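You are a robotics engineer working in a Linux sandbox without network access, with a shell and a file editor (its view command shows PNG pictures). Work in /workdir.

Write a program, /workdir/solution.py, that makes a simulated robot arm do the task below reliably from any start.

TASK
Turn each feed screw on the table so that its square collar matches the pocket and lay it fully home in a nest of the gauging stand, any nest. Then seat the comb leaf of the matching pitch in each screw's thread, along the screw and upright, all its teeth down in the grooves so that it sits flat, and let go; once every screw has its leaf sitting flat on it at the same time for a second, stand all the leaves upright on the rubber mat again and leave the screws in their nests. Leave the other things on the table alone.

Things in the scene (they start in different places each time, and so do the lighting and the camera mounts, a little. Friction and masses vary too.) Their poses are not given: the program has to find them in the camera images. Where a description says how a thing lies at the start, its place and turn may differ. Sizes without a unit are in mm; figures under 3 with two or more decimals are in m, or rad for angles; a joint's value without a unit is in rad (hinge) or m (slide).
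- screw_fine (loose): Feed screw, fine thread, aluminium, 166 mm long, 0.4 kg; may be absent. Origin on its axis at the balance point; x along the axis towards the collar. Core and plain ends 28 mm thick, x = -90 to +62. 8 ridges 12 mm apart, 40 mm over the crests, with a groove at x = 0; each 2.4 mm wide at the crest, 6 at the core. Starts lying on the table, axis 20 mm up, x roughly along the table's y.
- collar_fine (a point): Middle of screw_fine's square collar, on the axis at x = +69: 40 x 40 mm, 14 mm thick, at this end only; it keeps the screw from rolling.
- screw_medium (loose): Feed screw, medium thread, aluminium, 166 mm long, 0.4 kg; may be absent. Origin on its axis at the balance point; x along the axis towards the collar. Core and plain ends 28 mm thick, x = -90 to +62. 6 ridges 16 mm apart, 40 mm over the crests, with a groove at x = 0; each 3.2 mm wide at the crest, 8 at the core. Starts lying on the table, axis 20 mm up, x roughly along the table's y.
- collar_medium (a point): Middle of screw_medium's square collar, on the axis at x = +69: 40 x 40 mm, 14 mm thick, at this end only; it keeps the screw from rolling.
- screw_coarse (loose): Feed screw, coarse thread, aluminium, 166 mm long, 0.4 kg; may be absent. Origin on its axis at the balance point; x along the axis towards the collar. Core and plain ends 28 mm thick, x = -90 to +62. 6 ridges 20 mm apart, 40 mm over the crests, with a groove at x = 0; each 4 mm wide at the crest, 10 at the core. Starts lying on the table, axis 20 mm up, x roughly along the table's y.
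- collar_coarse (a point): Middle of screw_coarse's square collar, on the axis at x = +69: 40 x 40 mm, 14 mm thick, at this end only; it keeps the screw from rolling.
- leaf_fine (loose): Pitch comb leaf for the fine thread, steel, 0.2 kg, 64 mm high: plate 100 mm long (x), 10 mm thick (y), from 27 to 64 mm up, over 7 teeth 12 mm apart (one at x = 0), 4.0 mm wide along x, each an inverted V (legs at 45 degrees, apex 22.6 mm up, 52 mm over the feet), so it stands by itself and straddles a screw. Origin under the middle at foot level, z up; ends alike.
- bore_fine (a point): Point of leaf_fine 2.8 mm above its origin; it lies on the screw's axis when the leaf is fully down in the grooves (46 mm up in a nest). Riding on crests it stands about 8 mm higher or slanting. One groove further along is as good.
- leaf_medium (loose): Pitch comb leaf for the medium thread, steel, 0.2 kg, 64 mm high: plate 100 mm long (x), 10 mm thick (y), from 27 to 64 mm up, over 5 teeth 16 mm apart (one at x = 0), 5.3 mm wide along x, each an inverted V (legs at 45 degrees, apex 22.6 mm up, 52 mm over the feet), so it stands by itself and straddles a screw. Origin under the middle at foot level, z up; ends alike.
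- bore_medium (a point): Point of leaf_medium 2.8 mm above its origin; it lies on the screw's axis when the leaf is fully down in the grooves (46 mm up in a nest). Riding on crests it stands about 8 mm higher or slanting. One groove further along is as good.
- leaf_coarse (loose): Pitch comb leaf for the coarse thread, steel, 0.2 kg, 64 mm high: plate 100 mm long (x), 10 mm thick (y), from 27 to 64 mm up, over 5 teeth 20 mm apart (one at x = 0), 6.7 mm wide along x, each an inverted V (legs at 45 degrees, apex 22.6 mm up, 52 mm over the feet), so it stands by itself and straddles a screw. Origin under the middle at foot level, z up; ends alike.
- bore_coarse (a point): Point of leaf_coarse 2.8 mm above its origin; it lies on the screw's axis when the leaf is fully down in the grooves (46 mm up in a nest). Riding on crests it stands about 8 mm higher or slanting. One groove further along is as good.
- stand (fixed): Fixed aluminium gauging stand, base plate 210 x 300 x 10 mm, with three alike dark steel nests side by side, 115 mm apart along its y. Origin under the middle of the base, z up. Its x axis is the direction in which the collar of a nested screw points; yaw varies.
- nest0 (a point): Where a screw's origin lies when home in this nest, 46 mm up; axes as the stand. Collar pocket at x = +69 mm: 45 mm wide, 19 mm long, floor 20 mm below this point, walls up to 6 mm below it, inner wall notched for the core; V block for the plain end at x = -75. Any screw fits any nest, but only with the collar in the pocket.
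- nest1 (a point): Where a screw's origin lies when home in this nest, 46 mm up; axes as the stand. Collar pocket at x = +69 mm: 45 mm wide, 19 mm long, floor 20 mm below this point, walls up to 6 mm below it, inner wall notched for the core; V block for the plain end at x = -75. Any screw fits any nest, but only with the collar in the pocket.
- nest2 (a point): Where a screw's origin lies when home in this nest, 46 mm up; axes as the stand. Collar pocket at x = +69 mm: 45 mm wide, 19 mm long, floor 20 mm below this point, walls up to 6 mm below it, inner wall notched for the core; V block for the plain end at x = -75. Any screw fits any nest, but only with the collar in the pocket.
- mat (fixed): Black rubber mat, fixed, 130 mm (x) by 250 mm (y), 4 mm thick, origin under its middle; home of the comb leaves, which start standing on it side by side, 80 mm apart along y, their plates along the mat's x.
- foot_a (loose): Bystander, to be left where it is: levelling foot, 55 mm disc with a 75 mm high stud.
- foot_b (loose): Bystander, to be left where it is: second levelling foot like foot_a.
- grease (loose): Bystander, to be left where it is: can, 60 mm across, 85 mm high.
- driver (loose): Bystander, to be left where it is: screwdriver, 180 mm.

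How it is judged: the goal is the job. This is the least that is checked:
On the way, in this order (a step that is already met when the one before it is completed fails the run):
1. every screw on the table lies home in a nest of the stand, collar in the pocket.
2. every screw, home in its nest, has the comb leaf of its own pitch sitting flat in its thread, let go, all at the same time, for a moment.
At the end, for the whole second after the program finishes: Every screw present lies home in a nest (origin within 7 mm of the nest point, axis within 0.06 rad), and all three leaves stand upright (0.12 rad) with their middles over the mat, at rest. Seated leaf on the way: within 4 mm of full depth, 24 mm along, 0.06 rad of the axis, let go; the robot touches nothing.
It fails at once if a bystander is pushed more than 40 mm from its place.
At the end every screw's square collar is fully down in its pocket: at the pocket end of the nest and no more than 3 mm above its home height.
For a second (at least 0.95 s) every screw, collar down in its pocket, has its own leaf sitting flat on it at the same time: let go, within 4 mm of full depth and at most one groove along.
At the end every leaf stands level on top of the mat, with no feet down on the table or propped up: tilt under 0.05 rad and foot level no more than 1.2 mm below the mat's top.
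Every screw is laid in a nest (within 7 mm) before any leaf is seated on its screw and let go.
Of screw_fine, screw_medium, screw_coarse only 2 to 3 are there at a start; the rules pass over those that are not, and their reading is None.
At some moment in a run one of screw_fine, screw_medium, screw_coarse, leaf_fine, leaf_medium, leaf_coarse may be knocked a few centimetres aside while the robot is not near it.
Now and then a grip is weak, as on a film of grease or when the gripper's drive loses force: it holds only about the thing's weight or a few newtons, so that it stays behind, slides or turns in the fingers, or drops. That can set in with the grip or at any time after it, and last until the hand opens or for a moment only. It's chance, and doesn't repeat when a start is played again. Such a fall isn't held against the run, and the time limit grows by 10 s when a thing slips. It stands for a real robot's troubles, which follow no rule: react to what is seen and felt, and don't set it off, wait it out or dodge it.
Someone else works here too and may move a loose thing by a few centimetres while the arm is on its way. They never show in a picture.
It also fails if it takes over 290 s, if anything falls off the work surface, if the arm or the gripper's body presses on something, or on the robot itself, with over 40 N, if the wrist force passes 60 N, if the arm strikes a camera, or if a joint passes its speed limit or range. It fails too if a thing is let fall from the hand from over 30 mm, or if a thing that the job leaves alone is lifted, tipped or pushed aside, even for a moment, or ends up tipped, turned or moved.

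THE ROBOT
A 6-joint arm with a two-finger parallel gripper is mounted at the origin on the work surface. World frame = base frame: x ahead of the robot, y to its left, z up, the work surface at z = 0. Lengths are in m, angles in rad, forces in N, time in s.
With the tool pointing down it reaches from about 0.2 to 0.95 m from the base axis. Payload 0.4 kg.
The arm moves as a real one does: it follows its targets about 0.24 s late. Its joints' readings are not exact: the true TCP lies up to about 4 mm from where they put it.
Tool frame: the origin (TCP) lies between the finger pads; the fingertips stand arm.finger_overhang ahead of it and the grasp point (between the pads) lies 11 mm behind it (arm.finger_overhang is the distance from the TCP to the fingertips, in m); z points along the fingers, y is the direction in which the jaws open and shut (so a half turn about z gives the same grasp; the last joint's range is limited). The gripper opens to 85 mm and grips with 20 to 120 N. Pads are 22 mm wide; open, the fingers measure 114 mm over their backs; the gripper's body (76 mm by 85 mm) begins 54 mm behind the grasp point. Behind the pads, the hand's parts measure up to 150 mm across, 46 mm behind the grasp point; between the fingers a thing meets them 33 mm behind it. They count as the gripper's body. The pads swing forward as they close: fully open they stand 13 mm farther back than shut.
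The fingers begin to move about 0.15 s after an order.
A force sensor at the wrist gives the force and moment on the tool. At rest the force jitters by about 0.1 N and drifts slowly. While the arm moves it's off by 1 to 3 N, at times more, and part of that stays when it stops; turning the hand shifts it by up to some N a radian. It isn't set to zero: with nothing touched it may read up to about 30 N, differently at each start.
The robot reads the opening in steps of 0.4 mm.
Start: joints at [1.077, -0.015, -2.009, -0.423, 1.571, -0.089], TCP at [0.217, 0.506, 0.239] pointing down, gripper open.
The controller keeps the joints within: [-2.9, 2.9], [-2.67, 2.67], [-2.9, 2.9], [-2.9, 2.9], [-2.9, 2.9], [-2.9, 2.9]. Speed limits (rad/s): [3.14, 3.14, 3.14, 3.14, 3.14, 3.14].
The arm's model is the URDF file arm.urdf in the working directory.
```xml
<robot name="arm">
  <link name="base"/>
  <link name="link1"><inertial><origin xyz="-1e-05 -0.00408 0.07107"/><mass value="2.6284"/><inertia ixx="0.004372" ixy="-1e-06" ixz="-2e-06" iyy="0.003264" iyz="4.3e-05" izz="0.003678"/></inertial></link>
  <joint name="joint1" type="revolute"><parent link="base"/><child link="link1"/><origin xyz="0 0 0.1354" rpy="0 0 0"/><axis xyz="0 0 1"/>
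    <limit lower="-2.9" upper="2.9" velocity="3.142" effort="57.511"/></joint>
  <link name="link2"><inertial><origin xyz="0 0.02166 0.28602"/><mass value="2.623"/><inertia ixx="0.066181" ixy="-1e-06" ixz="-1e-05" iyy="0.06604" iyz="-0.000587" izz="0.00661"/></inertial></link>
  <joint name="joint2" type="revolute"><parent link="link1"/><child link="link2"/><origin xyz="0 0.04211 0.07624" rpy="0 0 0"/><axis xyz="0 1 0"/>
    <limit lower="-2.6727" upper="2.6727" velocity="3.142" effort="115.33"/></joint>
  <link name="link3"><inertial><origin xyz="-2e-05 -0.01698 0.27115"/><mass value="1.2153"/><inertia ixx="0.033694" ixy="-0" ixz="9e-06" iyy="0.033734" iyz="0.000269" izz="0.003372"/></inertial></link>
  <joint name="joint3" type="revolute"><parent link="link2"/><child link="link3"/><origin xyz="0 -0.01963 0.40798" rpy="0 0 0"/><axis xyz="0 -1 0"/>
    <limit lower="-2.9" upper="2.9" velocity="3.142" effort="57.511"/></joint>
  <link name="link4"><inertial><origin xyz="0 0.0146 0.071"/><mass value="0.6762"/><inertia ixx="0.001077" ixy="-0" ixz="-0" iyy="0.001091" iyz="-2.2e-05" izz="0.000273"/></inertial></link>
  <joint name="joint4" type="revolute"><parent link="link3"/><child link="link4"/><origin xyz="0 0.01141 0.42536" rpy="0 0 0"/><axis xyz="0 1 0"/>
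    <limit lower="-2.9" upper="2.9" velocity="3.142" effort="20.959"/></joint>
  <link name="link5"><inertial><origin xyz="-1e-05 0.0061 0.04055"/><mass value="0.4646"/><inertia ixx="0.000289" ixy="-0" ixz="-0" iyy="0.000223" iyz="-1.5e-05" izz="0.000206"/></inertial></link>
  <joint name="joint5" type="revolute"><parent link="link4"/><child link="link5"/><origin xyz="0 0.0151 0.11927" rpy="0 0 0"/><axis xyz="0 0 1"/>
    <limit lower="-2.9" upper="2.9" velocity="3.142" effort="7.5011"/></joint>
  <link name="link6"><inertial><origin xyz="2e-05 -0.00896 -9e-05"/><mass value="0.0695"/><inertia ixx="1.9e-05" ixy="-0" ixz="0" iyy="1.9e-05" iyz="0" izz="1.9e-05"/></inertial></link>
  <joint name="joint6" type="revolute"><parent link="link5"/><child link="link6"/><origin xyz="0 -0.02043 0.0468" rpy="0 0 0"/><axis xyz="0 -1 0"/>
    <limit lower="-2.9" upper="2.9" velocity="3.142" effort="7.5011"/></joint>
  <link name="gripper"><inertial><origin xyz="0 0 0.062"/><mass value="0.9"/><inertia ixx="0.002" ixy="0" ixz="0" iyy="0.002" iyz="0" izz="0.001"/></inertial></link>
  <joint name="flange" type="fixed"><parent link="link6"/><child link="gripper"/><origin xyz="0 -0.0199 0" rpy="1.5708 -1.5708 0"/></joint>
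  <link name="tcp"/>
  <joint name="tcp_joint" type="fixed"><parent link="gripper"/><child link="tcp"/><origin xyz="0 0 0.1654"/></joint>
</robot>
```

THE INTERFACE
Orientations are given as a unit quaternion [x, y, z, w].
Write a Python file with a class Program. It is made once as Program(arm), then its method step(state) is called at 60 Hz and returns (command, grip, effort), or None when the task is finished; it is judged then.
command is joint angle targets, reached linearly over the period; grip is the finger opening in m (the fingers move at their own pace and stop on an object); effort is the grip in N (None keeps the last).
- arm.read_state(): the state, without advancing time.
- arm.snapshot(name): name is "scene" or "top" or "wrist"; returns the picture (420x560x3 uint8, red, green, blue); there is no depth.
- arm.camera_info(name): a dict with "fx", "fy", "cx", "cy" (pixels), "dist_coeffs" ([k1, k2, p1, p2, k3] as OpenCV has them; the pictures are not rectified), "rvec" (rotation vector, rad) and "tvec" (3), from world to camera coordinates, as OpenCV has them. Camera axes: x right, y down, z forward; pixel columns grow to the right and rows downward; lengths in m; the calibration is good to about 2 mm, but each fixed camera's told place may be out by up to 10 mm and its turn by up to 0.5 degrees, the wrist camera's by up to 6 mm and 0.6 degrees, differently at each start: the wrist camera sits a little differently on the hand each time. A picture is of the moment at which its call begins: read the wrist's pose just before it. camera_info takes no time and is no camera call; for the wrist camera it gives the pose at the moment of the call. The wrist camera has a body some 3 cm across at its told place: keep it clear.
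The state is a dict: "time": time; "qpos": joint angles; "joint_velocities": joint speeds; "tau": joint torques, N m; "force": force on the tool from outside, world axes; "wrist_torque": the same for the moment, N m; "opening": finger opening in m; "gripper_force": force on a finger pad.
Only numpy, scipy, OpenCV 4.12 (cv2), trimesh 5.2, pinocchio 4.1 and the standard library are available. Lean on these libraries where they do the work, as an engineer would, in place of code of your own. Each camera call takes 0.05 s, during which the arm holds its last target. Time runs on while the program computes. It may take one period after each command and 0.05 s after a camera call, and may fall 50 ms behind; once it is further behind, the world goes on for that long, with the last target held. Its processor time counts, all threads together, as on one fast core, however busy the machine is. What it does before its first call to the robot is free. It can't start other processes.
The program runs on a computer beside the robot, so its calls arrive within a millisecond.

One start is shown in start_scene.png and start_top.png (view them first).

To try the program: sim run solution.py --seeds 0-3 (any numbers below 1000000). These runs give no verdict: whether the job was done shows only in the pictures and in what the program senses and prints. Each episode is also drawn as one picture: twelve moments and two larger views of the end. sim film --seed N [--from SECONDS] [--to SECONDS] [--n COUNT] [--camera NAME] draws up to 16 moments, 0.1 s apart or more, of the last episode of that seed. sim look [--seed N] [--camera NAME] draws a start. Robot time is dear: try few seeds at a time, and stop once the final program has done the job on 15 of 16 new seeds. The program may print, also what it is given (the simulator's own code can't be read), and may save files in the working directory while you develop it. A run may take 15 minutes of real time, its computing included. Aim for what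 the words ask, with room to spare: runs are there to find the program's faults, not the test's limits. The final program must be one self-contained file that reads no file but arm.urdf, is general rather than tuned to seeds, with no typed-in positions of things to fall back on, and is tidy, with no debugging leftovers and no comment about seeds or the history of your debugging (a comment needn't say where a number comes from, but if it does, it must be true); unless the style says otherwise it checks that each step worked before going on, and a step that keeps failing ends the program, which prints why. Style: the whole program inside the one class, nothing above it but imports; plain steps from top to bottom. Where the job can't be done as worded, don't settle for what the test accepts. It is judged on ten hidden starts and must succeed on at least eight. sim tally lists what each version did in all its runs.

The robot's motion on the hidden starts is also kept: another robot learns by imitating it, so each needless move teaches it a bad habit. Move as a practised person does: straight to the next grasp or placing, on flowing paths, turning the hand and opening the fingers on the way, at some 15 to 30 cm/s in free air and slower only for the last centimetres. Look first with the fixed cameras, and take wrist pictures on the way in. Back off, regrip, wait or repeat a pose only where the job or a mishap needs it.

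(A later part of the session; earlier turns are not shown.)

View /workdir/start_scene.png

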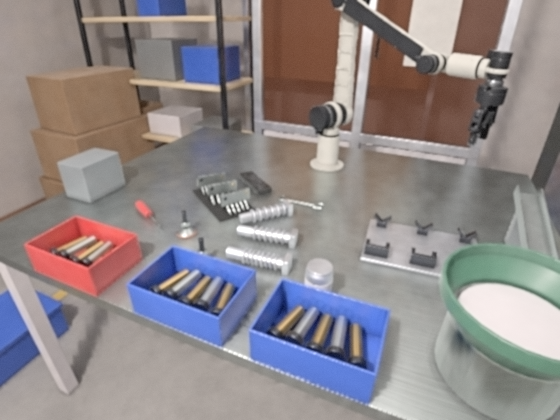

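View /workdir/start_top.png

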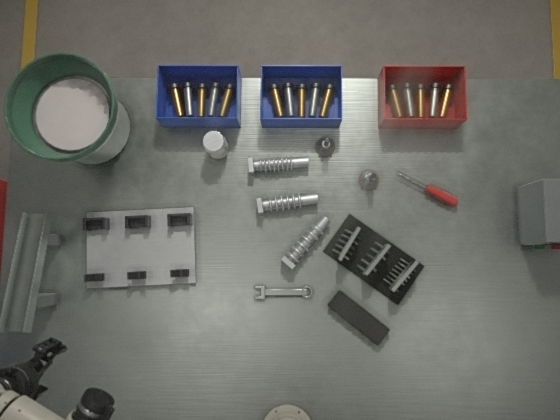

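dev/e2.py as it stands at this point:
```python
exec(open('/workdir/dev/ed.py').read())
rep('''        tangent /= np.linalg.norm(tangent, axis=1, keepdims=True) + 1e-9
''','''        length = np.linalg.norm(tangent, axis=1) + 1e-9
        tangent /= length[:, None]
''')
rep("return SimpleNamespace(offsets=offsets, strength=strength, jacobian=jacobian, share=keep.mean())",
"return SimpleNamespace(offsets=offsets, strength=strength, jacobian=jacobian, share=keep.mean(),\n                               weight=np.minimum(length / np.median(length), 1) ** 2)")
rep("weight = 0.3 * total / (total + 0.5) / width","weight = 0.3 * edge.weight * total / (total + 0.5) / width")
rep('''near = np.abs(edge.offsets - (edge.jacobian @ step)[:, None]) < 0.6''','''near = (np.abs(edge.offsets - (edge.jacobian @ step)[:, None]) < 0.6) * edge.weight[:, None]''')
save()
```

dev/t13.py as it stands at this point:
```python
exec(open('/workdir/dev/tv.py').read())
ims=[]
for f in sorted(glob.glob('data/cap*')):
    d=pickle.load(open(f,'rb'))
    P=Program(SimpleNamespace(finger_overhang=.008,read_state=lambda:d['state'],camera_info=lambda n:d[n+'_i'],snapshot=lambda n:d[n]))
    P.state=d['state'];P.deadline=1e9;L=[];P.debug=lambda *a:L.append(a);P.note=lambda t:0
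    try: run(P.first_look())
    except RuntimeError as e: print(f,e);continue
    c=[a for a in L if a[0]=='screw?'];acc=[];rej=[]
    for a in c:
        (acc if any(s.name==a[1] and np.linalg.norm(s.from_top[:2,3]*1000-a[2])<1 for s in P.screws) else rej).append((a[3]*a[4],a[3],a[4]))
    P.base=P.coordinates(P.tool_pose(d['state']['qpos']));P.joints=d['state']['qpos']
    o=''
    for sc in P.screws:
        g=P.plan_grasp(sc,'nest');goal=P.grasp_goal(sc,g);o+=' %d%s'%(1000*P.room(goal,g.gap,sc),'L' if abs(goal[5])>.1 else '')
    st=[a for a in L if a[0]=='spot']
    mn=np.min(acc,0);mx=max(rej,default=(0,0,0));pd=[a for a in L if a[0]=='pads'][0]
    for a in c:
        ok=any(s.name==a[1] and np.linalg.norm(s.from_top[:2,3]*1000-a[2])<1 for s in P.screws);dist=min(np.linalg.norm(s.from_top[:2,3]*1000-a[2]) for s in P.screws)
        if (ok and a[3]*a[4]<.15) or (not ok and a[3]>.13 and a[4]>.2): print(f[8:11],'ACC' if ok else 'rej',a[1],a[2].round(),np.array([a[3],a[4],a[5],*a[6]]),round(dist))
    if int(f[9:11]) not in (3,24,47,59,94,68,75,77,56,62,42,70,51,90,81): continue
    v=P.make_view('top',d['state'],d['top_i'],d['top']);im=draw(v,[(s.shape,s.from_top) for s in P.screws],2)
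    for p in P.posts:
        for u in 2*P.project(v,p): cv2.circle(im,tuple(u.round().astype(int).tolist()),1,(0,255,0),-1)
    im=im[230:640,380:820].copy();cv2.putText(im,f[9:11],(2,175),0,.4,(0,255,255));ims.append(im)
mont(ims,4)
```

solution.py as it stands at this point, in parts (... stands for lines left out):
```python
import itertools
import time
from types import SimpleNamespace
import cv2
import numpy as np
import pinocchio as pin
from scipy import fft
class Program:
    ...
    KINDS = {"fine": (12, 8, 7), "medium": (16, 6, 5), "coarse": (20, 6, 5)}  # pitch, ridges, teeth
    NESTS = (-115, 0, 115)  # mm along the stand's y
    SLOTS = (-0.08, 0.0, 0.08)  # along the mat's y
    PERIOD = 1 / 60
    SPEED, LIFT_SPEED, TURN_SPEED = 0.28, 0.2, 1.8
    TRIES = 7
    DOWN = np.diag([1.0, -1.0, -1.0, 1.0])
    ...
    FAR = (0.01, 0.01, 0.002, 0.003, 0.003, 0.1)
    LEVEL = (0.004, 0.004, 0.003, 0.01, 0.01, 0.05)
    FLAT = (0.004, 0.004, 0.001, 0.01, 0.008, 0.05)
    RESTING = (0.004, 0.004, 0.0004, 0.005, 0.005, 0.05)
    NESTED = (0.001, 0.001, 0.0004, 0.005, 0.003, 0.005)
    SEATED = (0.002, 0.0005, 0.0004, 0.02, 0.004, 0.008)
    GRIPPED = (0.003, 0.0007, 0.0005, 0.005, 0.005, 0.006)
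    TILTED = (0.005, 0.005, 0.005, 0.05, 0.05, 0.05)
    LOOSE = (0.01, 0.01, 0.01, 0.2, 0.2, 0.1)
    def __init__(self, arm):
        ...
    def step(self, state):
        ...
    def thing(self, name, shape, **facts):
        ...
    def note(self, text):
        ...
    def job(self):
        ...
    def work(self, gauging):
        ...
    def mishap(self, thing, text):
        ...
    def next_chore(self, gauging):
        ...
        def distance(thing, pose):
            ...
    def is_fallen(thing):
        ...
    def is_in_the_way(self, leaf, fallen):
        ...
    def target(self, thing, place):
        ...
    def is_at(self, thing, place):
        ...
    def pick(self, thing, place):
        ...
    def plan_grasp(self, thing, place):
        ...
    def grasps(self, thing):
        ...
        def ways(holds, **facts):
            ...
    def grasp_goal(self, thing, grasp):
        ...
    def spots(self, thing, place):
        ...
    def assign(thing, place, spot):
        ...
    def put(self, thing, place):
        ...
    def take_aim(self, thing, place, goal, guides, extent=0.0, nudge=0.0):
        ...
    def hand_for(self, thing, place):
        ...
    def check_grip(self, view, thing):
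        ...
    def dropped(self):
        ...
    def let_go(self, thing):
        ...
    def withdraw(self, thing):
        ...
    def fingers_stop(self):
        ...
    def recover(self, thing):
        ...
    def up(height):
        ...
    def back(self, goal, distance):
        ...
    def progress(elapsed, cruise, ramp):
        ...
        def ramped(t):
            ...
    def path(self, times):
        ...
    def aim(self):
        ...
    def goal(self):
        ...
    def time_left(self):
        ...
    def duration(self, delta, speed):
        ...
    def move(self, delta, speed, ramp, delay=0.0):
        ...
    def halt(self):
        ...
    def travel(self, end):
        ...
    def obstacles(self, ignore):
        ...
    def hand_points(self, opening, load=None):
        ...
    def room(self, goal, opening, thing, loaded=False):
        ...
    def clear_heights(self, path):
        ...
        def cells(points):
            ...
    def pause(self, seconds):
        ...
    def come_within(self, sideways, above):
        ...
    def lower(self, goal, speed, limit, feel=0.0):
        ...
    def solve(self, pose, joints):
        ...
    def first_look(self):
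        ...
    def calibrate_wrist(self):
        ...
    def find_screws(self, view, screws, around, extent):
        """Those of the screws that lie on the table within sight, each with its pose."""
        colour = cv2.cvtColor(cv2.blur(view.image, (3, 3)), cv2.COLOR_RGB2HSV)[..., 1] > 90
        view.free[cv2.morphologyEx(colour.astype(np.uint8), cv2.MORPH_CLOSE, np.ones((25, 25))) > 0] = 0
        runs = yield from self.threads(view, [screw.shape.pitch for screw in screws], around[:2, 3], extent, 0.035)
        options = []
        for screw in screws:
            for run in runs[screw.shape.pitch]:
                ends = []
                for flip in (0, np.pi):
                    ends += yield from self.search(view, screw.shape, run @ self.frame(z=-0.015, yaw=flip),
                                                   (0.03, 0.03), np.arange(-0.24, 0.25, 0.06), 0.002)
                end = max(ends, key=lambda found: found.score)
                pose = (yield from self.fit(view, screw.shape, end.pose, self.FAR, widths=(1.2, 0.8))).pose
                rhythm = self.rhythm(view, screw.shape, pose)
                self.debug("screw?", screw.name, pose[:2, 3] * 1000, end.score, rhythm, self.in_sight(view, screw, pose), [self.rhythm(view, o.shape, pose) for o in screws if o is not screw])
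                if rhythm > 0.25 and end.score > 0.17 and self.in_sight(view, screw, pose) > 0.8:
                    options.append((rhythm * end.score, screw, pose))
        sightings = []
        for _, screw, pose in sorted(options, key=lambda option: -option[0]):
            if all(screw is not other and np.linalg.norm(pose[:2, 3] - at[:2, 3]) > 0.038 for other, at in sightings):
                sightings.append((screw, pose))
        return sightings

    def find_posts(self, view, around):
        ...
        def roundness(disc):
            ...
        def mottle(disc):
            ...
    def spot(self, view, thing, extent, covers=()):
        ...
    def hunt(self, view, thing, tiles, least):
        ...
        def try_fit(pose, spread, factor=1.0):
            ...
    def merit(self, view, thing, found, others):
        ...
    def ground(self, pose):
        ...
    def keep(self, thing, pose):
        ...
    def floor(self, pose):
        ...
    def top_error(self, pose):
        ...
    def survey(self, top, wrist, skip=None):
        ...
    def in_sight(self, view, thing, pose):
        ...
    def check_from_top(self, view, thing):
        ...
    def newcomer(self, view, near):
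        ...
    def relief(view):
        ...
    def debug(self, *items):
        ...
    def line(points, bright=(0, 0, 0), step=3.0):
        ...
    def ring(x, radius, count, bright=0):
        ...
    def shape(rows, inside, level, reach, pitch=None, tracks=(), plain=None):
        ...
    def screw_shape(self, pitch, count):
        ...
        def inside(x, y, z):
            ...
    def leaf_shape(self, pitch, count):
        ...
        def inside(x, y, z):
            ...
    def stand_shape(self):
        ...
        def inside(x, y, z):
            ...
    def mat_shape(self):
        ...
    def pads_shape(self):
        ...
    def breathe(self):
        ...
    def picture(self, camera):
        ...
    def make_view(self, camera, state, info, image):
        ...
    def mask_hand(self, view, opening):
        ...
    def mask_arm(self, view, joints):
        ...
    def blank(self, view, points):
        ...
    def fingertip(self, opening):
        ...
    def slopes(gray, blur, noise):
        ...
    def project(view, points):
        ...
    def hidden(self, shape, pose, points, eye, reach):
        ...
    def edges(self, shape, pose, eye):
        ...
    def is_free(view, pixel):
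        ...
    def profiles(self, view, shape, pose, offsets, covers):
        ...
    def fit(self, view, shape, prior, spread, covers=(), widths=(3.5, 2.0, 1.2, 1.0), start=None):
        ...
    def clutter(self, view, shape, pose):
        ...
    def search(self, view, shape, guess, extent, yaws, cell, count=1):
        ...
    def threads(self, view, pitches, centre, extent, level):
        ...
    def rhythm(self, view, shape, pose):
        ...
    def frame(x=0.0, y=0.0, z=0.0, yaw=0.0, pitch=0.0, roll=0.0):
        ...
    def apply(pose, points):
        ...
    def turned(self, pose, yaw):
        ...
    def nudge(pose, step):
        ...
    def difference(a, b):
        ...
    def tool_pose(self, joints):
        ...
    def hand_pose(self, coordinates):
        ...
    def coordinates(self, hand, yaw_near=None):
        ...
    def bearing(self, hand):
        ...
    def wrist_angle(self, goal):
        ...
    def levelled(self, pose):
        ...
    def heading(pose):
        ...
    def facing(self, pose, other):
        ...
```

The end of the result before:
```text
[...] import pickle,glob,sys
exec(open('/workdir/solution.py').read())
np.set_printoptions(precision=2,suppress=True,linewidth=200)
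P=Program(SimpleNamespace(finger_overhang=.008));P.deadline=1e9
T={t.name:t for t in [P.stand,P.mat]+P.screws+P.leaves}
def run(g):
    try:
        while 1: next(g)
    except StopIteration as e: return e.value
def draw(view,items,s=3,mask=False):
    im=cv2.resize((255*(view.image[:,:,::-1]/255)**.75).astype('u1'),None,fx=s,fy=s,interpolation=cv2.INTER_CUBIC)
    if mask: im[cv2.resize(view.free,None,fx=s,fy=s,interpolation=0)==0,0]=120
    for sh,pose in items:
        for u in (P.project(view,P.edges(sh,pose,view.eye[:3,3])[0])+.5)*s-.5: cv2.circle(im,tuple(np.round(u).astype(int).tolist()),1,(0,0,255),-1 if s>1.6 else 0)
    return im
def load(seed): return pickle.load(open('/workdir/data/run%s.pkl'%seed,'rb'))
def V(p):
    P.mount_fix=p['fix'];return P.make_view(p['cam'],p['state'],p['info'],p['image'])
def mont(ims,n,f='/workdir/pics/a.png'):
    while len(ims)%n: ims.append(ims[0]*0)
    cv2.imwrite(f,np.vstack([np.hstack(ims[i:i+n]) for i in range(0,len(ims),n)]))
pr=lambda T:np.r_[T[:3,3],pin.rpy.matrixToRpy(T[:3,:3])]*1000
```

```bash
cd /workdir && sed -n 1008,1045p solution.py; echo ......; sed -n 1198,1305p solution.py
```

View /workdir/start_top.png

```text
            view.eye = hand @ self.mount_fix @ np.linalg.inv(hand) @ eye
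            self.mask_hand(view, state["opening"])
        else:
            view.eye = eye
            self.mask_arm(view, state["qpos"])
        gray = cv2.cvtColor(image, cv2.COLOR_RGB2GRAY).astype(np.float32)
        view.gray = np.log(gray + 40)
        # Edges are placed in linear light, where the lens's blur does not shift them.
        mean = cv2.GaussianBlur(gray, (0, 0), 4)
        view.slope = self.slopes(gray * gray, 0.8 if camera == "wrist" else 0.5, 0.013 * (mean + 5) * (mean + 40))
        return view

    def mask_hand(self, view, opening):
        half, tip = opening / 2, self.fingertip(opening)
        solids = [[(x, y, -0.07) for x in (-0.1, 0.015) for y in (-0.06, 0.06)]]
        for s in (-1, 1):
            solids.append([(x, s * (half + y), tip + z) for x in (-0.012, 0.012)
                           for y, z in ((-0.001, 0.001), (0.009, 0.001), (0.016, -0.04), (-0.001, -0.04))])
            solids.append([(x, s * y, z) for x in (-0.02, 0.02) for y, z in (
                (half, tip - 0.04), (half + 0.028, tip - 0.038), (0.075, -0.075), (0.012, -0.08))])
        for corners in solids:
            self.blank(view, self.apply(view.hand, np.array(corners)))

    def mask_arm(self, view, joints):
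        spine = [self.tool_pose(joints)[:3, 3]] + [self.data.oMi[k].translation for k in range(6, 1, -1)]
        cube = np.array(list(itertools.product((-0.05, 0.05), (-0.05, 0.05), (0,))))
        for a, b in itertools.pairwise(spine):
            self.blank(view, np.vstack([a + cube, b + cube]))

    def blank(self, view, points):
        """Leave the part of the picture that these points span out of all later work on it."""
        cv2.fillConvexPoly(view.free, cv2.convexHull(self.project(view, points).astype(np.int32)), 0)

    def fingertip(self, opening):
        """How far the fingertips stand ahead of the TCP: the pads swing back as they open."""
        return self.arm.finger_overhang - 0.013 * (opening / 0.085) ** 2.5

    @staticmethod
......
            pose = self.turned(guess, best_yaw[i, j])
            pose[:2, 3] += shifts[0][i] * cell, shifts[1][j] * cell
            found.append(SimpleNamespace(pose=pose, score=best[i, j]))
            best[np.hypot(*np.ix_(shifts[0] - shifts[0][i], shifts[1] - shifts[1][j])) * cell < 0.03] = -np.inf
        return found

    def threads(self, view, pitches, centre, extent, level):
        """For each pitch, the poses of the clearest runs of evenly spaced ridges near a level plane."""
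        cell, runs = 0.002, {pitch: [] for pitch in pitches}
        axis = np.arange(-extent, extent, cell)
        plane = np.stack(np.broadcast_arrays(centre[0] + axis[None, :], centre[1] + axis[:, None], level), -1)
        grid = self.project(view, plane).astype(np.float32)
        gray = cv2.remap(view.gray, grid, None, cv2.INTER_CUBIC, borderMode=cv2.BORDER_REPLICATE)
        both = cv2.merge([gray, cv2.remap(view.free, grid, None, cv2.INTER_NEAREST).astype(np.float32)])
        for yaw in np.arange(0, np.pi, np.pi / 24):
            yield from self.breathe()
            spin = cv2.getRotationMatrix2D((len(axis) / 2,) * 2, np.degrees(yaw), 1)
            gray, free = cv2.split(cv2.warpAffine(both, spin, gray.shape))
            change = cv2.Sobel(gray, cv2.CV_32F, 1, 0, ksize=1) * cv2.erode(free, None)
            energy = cv2.blur(change * change, (48, 16)) + 0.003
            for pitch in pitches:
                power = 0
                for harmonic, wave in itertools.product((1, 2), (np.cos, np.sin)):
                    carrier = wave(2000 * np.pi * harmonic * axis / pitch).astype(np.float32)
                    power = power + cv2.blur(change * carrier, (48, 1)) ** 2
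                _, share, _, spot = cv2.minMaxLoc(2 * cv2.blur(power, (1, 16)) / energy)
                x, y = centre + cv2.invertAffineTransform(spin) @ (*spot, 1) * cell - extent
                if share > 0.3:
                    runs[pitch].append((share, x, y, yaw))
        poses = {pitch: [] for pitch in pitches}
        for pitch in pitches:
            for _, x, y, yaw in sorted(runs[pitch], reverse=True):
                if len(poses[pitch]) < 3 and all(np.hypot(*(pose[:2, 3] - (x, y))) > 0.04 for pose in poses[pitch]):
                    poses[pitch].append(self.frame(x, y, level, yaw))
        return poses

    def rhythm(self, view, shape, pose):
        """The share of the brightness changes along a screw or leaf that repeats with its pitch."""
        x = np.arange(-44.0, 45.0)
        points = np.stack(np.broadcast_arrays(x / 1000, shape.tracks[:, :1], shape.tracks[:, 1:]), -1)
        grid = self.project(view, self.apply(pose, points)).astype(np.float32)
        gray = cv2.remap(view.gray, grid, None, cv2.INTER_LINEAR)
        free = cv2.remap(view.free, grid, None, cv2.INTER_NEAREST)
        free = free[:, 3:] * free[:, :-3]
        change = (gray[:, 3:] - gray[:, :-3]) * free
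        waves = np.exp(2j * np.pi * x[3:, None] / shape.pitch * (1, 2))
        power = np.square(np.abs(change @ waves)).sum(1) / np.maximum(free.sum(1), 45)
        return 2 * power.sum() / (np.square(change).sum() + 0.05)

    # ------------------------------------------------------------------ geometry

    @staticmethod
    def frame(x=0.0, y=0.0, z=0.0, yaw=0.0, pitch=0.0, roll=0.0):
        return pin.SE3(pin.rpy.rpyToMatrix(roll, pitch, yaw), np.array([x, y, z], float)).homogeneous

    @staticmethod
    def apply(pose, points):
        return points @ pose[:3, :3].T + pose[:3, 3]

    def turned(self, pose, yaw):
        """The pose turned about the vertical through its origin."""
        result = self.frame(yaw=yaw) @ pose
        result[:3, 3] = pose[:3, 3]
        return result

    @staticmethod
    def nudge(pose, step):
        return pose @ pin.SE3(pin.exp3(step[3:]), step[:3]).homogeneous

    @staticmethod
    def difference(a, b):
        """Shift and turn from pose a to pose b, along a's axes."""
        relative = np.linalg.inv(a) @ b
        return np.r_[relative[:3, 3], pin.log3(relative[:3, :3])]

    def tool_pose(self, joints):
        pin.framesForwardKinematics(self.model, self.data, np.asarray(joints))
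        return self.data.oMf[self.tcp].homogeneous

    def hand_pose(self, coordinates):
        return self.frame(*coordinates) @ self.DOWN

    def coordinates(self, hand, yaw_near=None):
        """The hand's coordinates, by default with the yaw that the last joint reaches most easily."""
        roll, pitch, yaw = pin.rpy.matrixToRpy((hand @ self.DOWN)[:3, :3])
        if yaw_near is None:
            yaw_near = self.bearing(hand)
        return np.r_[hand[:3, 3], yaw_near + (yaw - yaw_near + np.pi) % (2 * np.pi) - np.pi, pitch, roll]

    def bearing(self, hand):
        """The hand's yaw with the last joint at zero."""
        x, y, _ = self.apply(hand, np.array([0, 0, -0.185]))
        return np.arctan2(y, x) - 0.049 / np.hypot(x, y)

    def wrist_angle(self, goal):
        return abs(self.bearing(self.hand_pose(goal)) - goal[3])

    def levelled(self, pose):
        """The pose without its tilt, if that is within the error of measuring."""
        return self.frame(*pose[:3, 3], self.heading(pose)) if pose[2, 2] > np.cos(0.04) else pose

    @staticmethod
    def heading(pose):
        return np.arctan2(pose[1, 0], pose[0, 0])

    def facing(self, pose, other):
        """A leaf's ends are alike: its pose with x pointing the same way as the other pose's."""
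        return pose if pose[:3, 0] @ other[:3, 0] > 0 else pose @ self.frame(yaw=np.pi)
```

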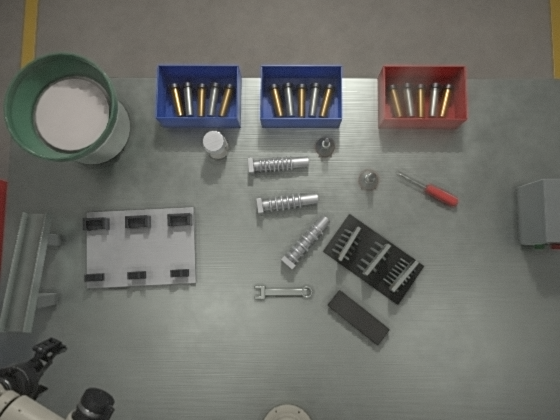

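```bash
cd /workdir && time python3 dev/t13.py
```

```text
001 rej screw_coarse [723.  81.] [0.16 0.39 0.95 0.02 0.18] 111
007 rej screw_coarse [747. -17.] [0.15 0.22 1.   0.05 0.13] 83
007 rej screw_coarse [819. 205.] [0.14 0.38 0.59 0.08 0.26] 210
009 ACC screw_coarse [759.  80.] [0.17 0.33 1.   0.03 0.16] 0
014 ACC screw_medium [620. -20.] [0.22 0.65 1.   0.04 0.07] 0
014 ACC screw_coarse [763. -25.] [0.18 0.27 1.   0.1  0.12] 0
015 rej screw_coarse [663. -64.] [0.18 0.27 1.   0.07 0.09] 42
016 rej screw_coarse [ 618. -175.] [0.17 0.48 1.   0.03 0.09] 104
022 rej screw_coarse [754. -70.] [0.19 0.25 1.   0.07 0.1 ] 132
027 ACC screw_fine [694. -39.] [0.21 0.61 1.   0.04 0.12] 0
028 rej screw_coarse [ 773. -130.] [0.13 0.31 1.   0.08 0.14] 304
031 rej screw_coarse [775. -79.] [0.23 0.22 0.98 0.03 0.1 ] 80
033 rej screw_coarse [ 680. -117.] [0.17 0.5  1.   0.02 0.06] 39
039 ACC screw_fine [570. -54.] [0.23 0.56 1.   0.07 0.1 ] 0
041 rej screw_coarse [738. -66.] [0.14 0.21 1.   0.09 0.08] 84
043 rej screw_coarse [ 534. -170.] [0.13 0.5  1.   0.05 0.04] 31
045 rej screw_coarse [612.  29.] [0.15 0.23 1.   0.06 0.44] 21
047 rej screw_coarse [651.   2.] [0.13 0.24 1.   0.06 0.21] 25
050 rej screw_medium [698.  82.] [0.13 0.32 1.   0.05 0.22] 137
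052 rej screw_coarse [ 228. -166.] [0.14 0.23 1.   0.03 0.05] 258
055 ACC screw_fine [433. -89.] [0.25 0.56 1.   0.13 0.1 ] 0
056 ACC screw_fine [ 542. -100.] [0.24 0.45 1.   0.1  0.09] 0
058 rej screw_coarse [761.  98.] [0.22 0.35 0.95 0.05 0.28] 138
062 rej screw_coarse [567.  44.] [0.27 0.49 1.   0.07 0.11] 13
063 rej screw_medium [818. 280.] [0.13 0.3  0.86 0.08 0.21] 388
068 ACC screw_fine [538.  27.] [0.27 0.35 1.   0.14 0.07] 0
070 ACC screw_fine [645.  57.] [0.31 0.47 1.   0.08 0.11] 0
070 rej screw_coarse [585. -12.] [0.17 0.27 1.   0.03 0.08] 5
073 rej screw_coarse [387. -45.] [0.21 0.29 1.   0.11 0.11] 138
075 ACC screw_fine [465. -17.] [0.2  0.49 1.   0.05 0.09] 0
075 rej screw_medium [ 646. -112.] [0.16 0.42 1.   0.03 0.15] 84
075 rej screw_coarse [ 632. -124.] [0.24 0.28 1.   0.07 0.08] 93
077 ACC screw_fine [ 539. -134.] [0.27 0.41 1.   0.09 0.11] 0
077 rej screw_coarse [ 527. -128.] [0.19 0.39 1.   0.02 0.08] 13
077 rej screw_coarse [567. -43.] [0.19 0.22 1.   0.03 0.11] 35
079 rej screw_medium [ 703. -299.] [0.13 0.2  1.   0.09 0.14] 247
079 rej screw_coarse [ 444. -188.] [0.29 0.72 1.   0.05 0.06] 3
082 ACC screw_fine [ 541. -151.] [0.22 0.58 1.   0.09 0.06] 0
085 rej screw_medium [ 854. -109.] [0.14 0.26 0.86 0.02 0.14] 200
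090 ACC screw_fine [539. -28.] [0.26 0.53 1.   0.08 0.08] 0
095 rej screw_fine [ 638. -185.] [0.14 0.68 1.   0.02 0.06] 24
099 rej screw_coarse [474. -51.] [0.21 0.26 1.   0.06 0.13] 96

real	1m40.283s
user	1m39.677s
sys	0m0.708s
```

```bash
cd /workdir && cat > dev/e9.py <<'E'
exec(open('/workdir/dev/ed.py').read())
rep('''                if rhythm > 0.25 and end.score > 0.17 and self.in_sight(view, screw, pose) > 0.8:
''','''                # Clutter mimics the few, wide ridges of the coarse thread most easily.
                least = 0.11 if screw.shape.pitch > 16 else 0.055
                if rhythm * end.score > least and self.in_sight(view, screw, pose) > 0.8:
''')
rep('''[self.rhythm(view, o.shape, pose) for o in screws if o is not screw])''','''[min(e.score for e in ends)])''')
save()
E
python3 dev/e9.py
sed -i 's/if (ok and a\[3\]\*a\[4\]<.15) or (not ok and a\[3\]>.13 and a\[4\]>.2)/if (ok and (a[3]*a[4]<.12 or a[6][0]>.8*a[3])) or (not ok and a[3]*a[4]>.05 and dist>38)/' dev/t13.py; python3 dev/t13.py
```

```text
001 rej screw_coarse [723.  81.] [0.16 0.39 0.95 0.12] 111
007 rej screw_coarse [819. 205.] [0.14 0.38 0.59 0.07] 210
009 rej screw_coarse [759.  80.] [0.17 0.33 1.   0.15] 70
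016 rej screw_coarse [ 618. -175.] [0.17 0.48 1.   0.1 ] 104
033 rej screw_coarse [ 680. -117.] [0.17 0.5  1.   0.16] 39
056 ACC screw_fine [ 542. -100.] [0.24 0.45 1.   0.14] 0
058 rej screw_coarse [761.  98.] [0.22 0.35 0.95 0.14] 138
068 ACC screw_fine [538.  27.] [0.27 0.35 1.   0.13] 0
073 rej screw_coarse [387. -45.] [0.21 0.29 1.   0.1 ] 138
075 ACC screw_fine [465. -17.] [0.2  0.49 1.   0.11] 0
075 ACC screw_medium [ 646. -112.] [0.16 0.42 1.   0.09] 0
077 ACC screw_fine [ 539. -134.] [0.27 0.41 1.   0.14] 0
099 rej screw_coarse [474. -51.] [0.21 0.26 1.   0.15] 96
```

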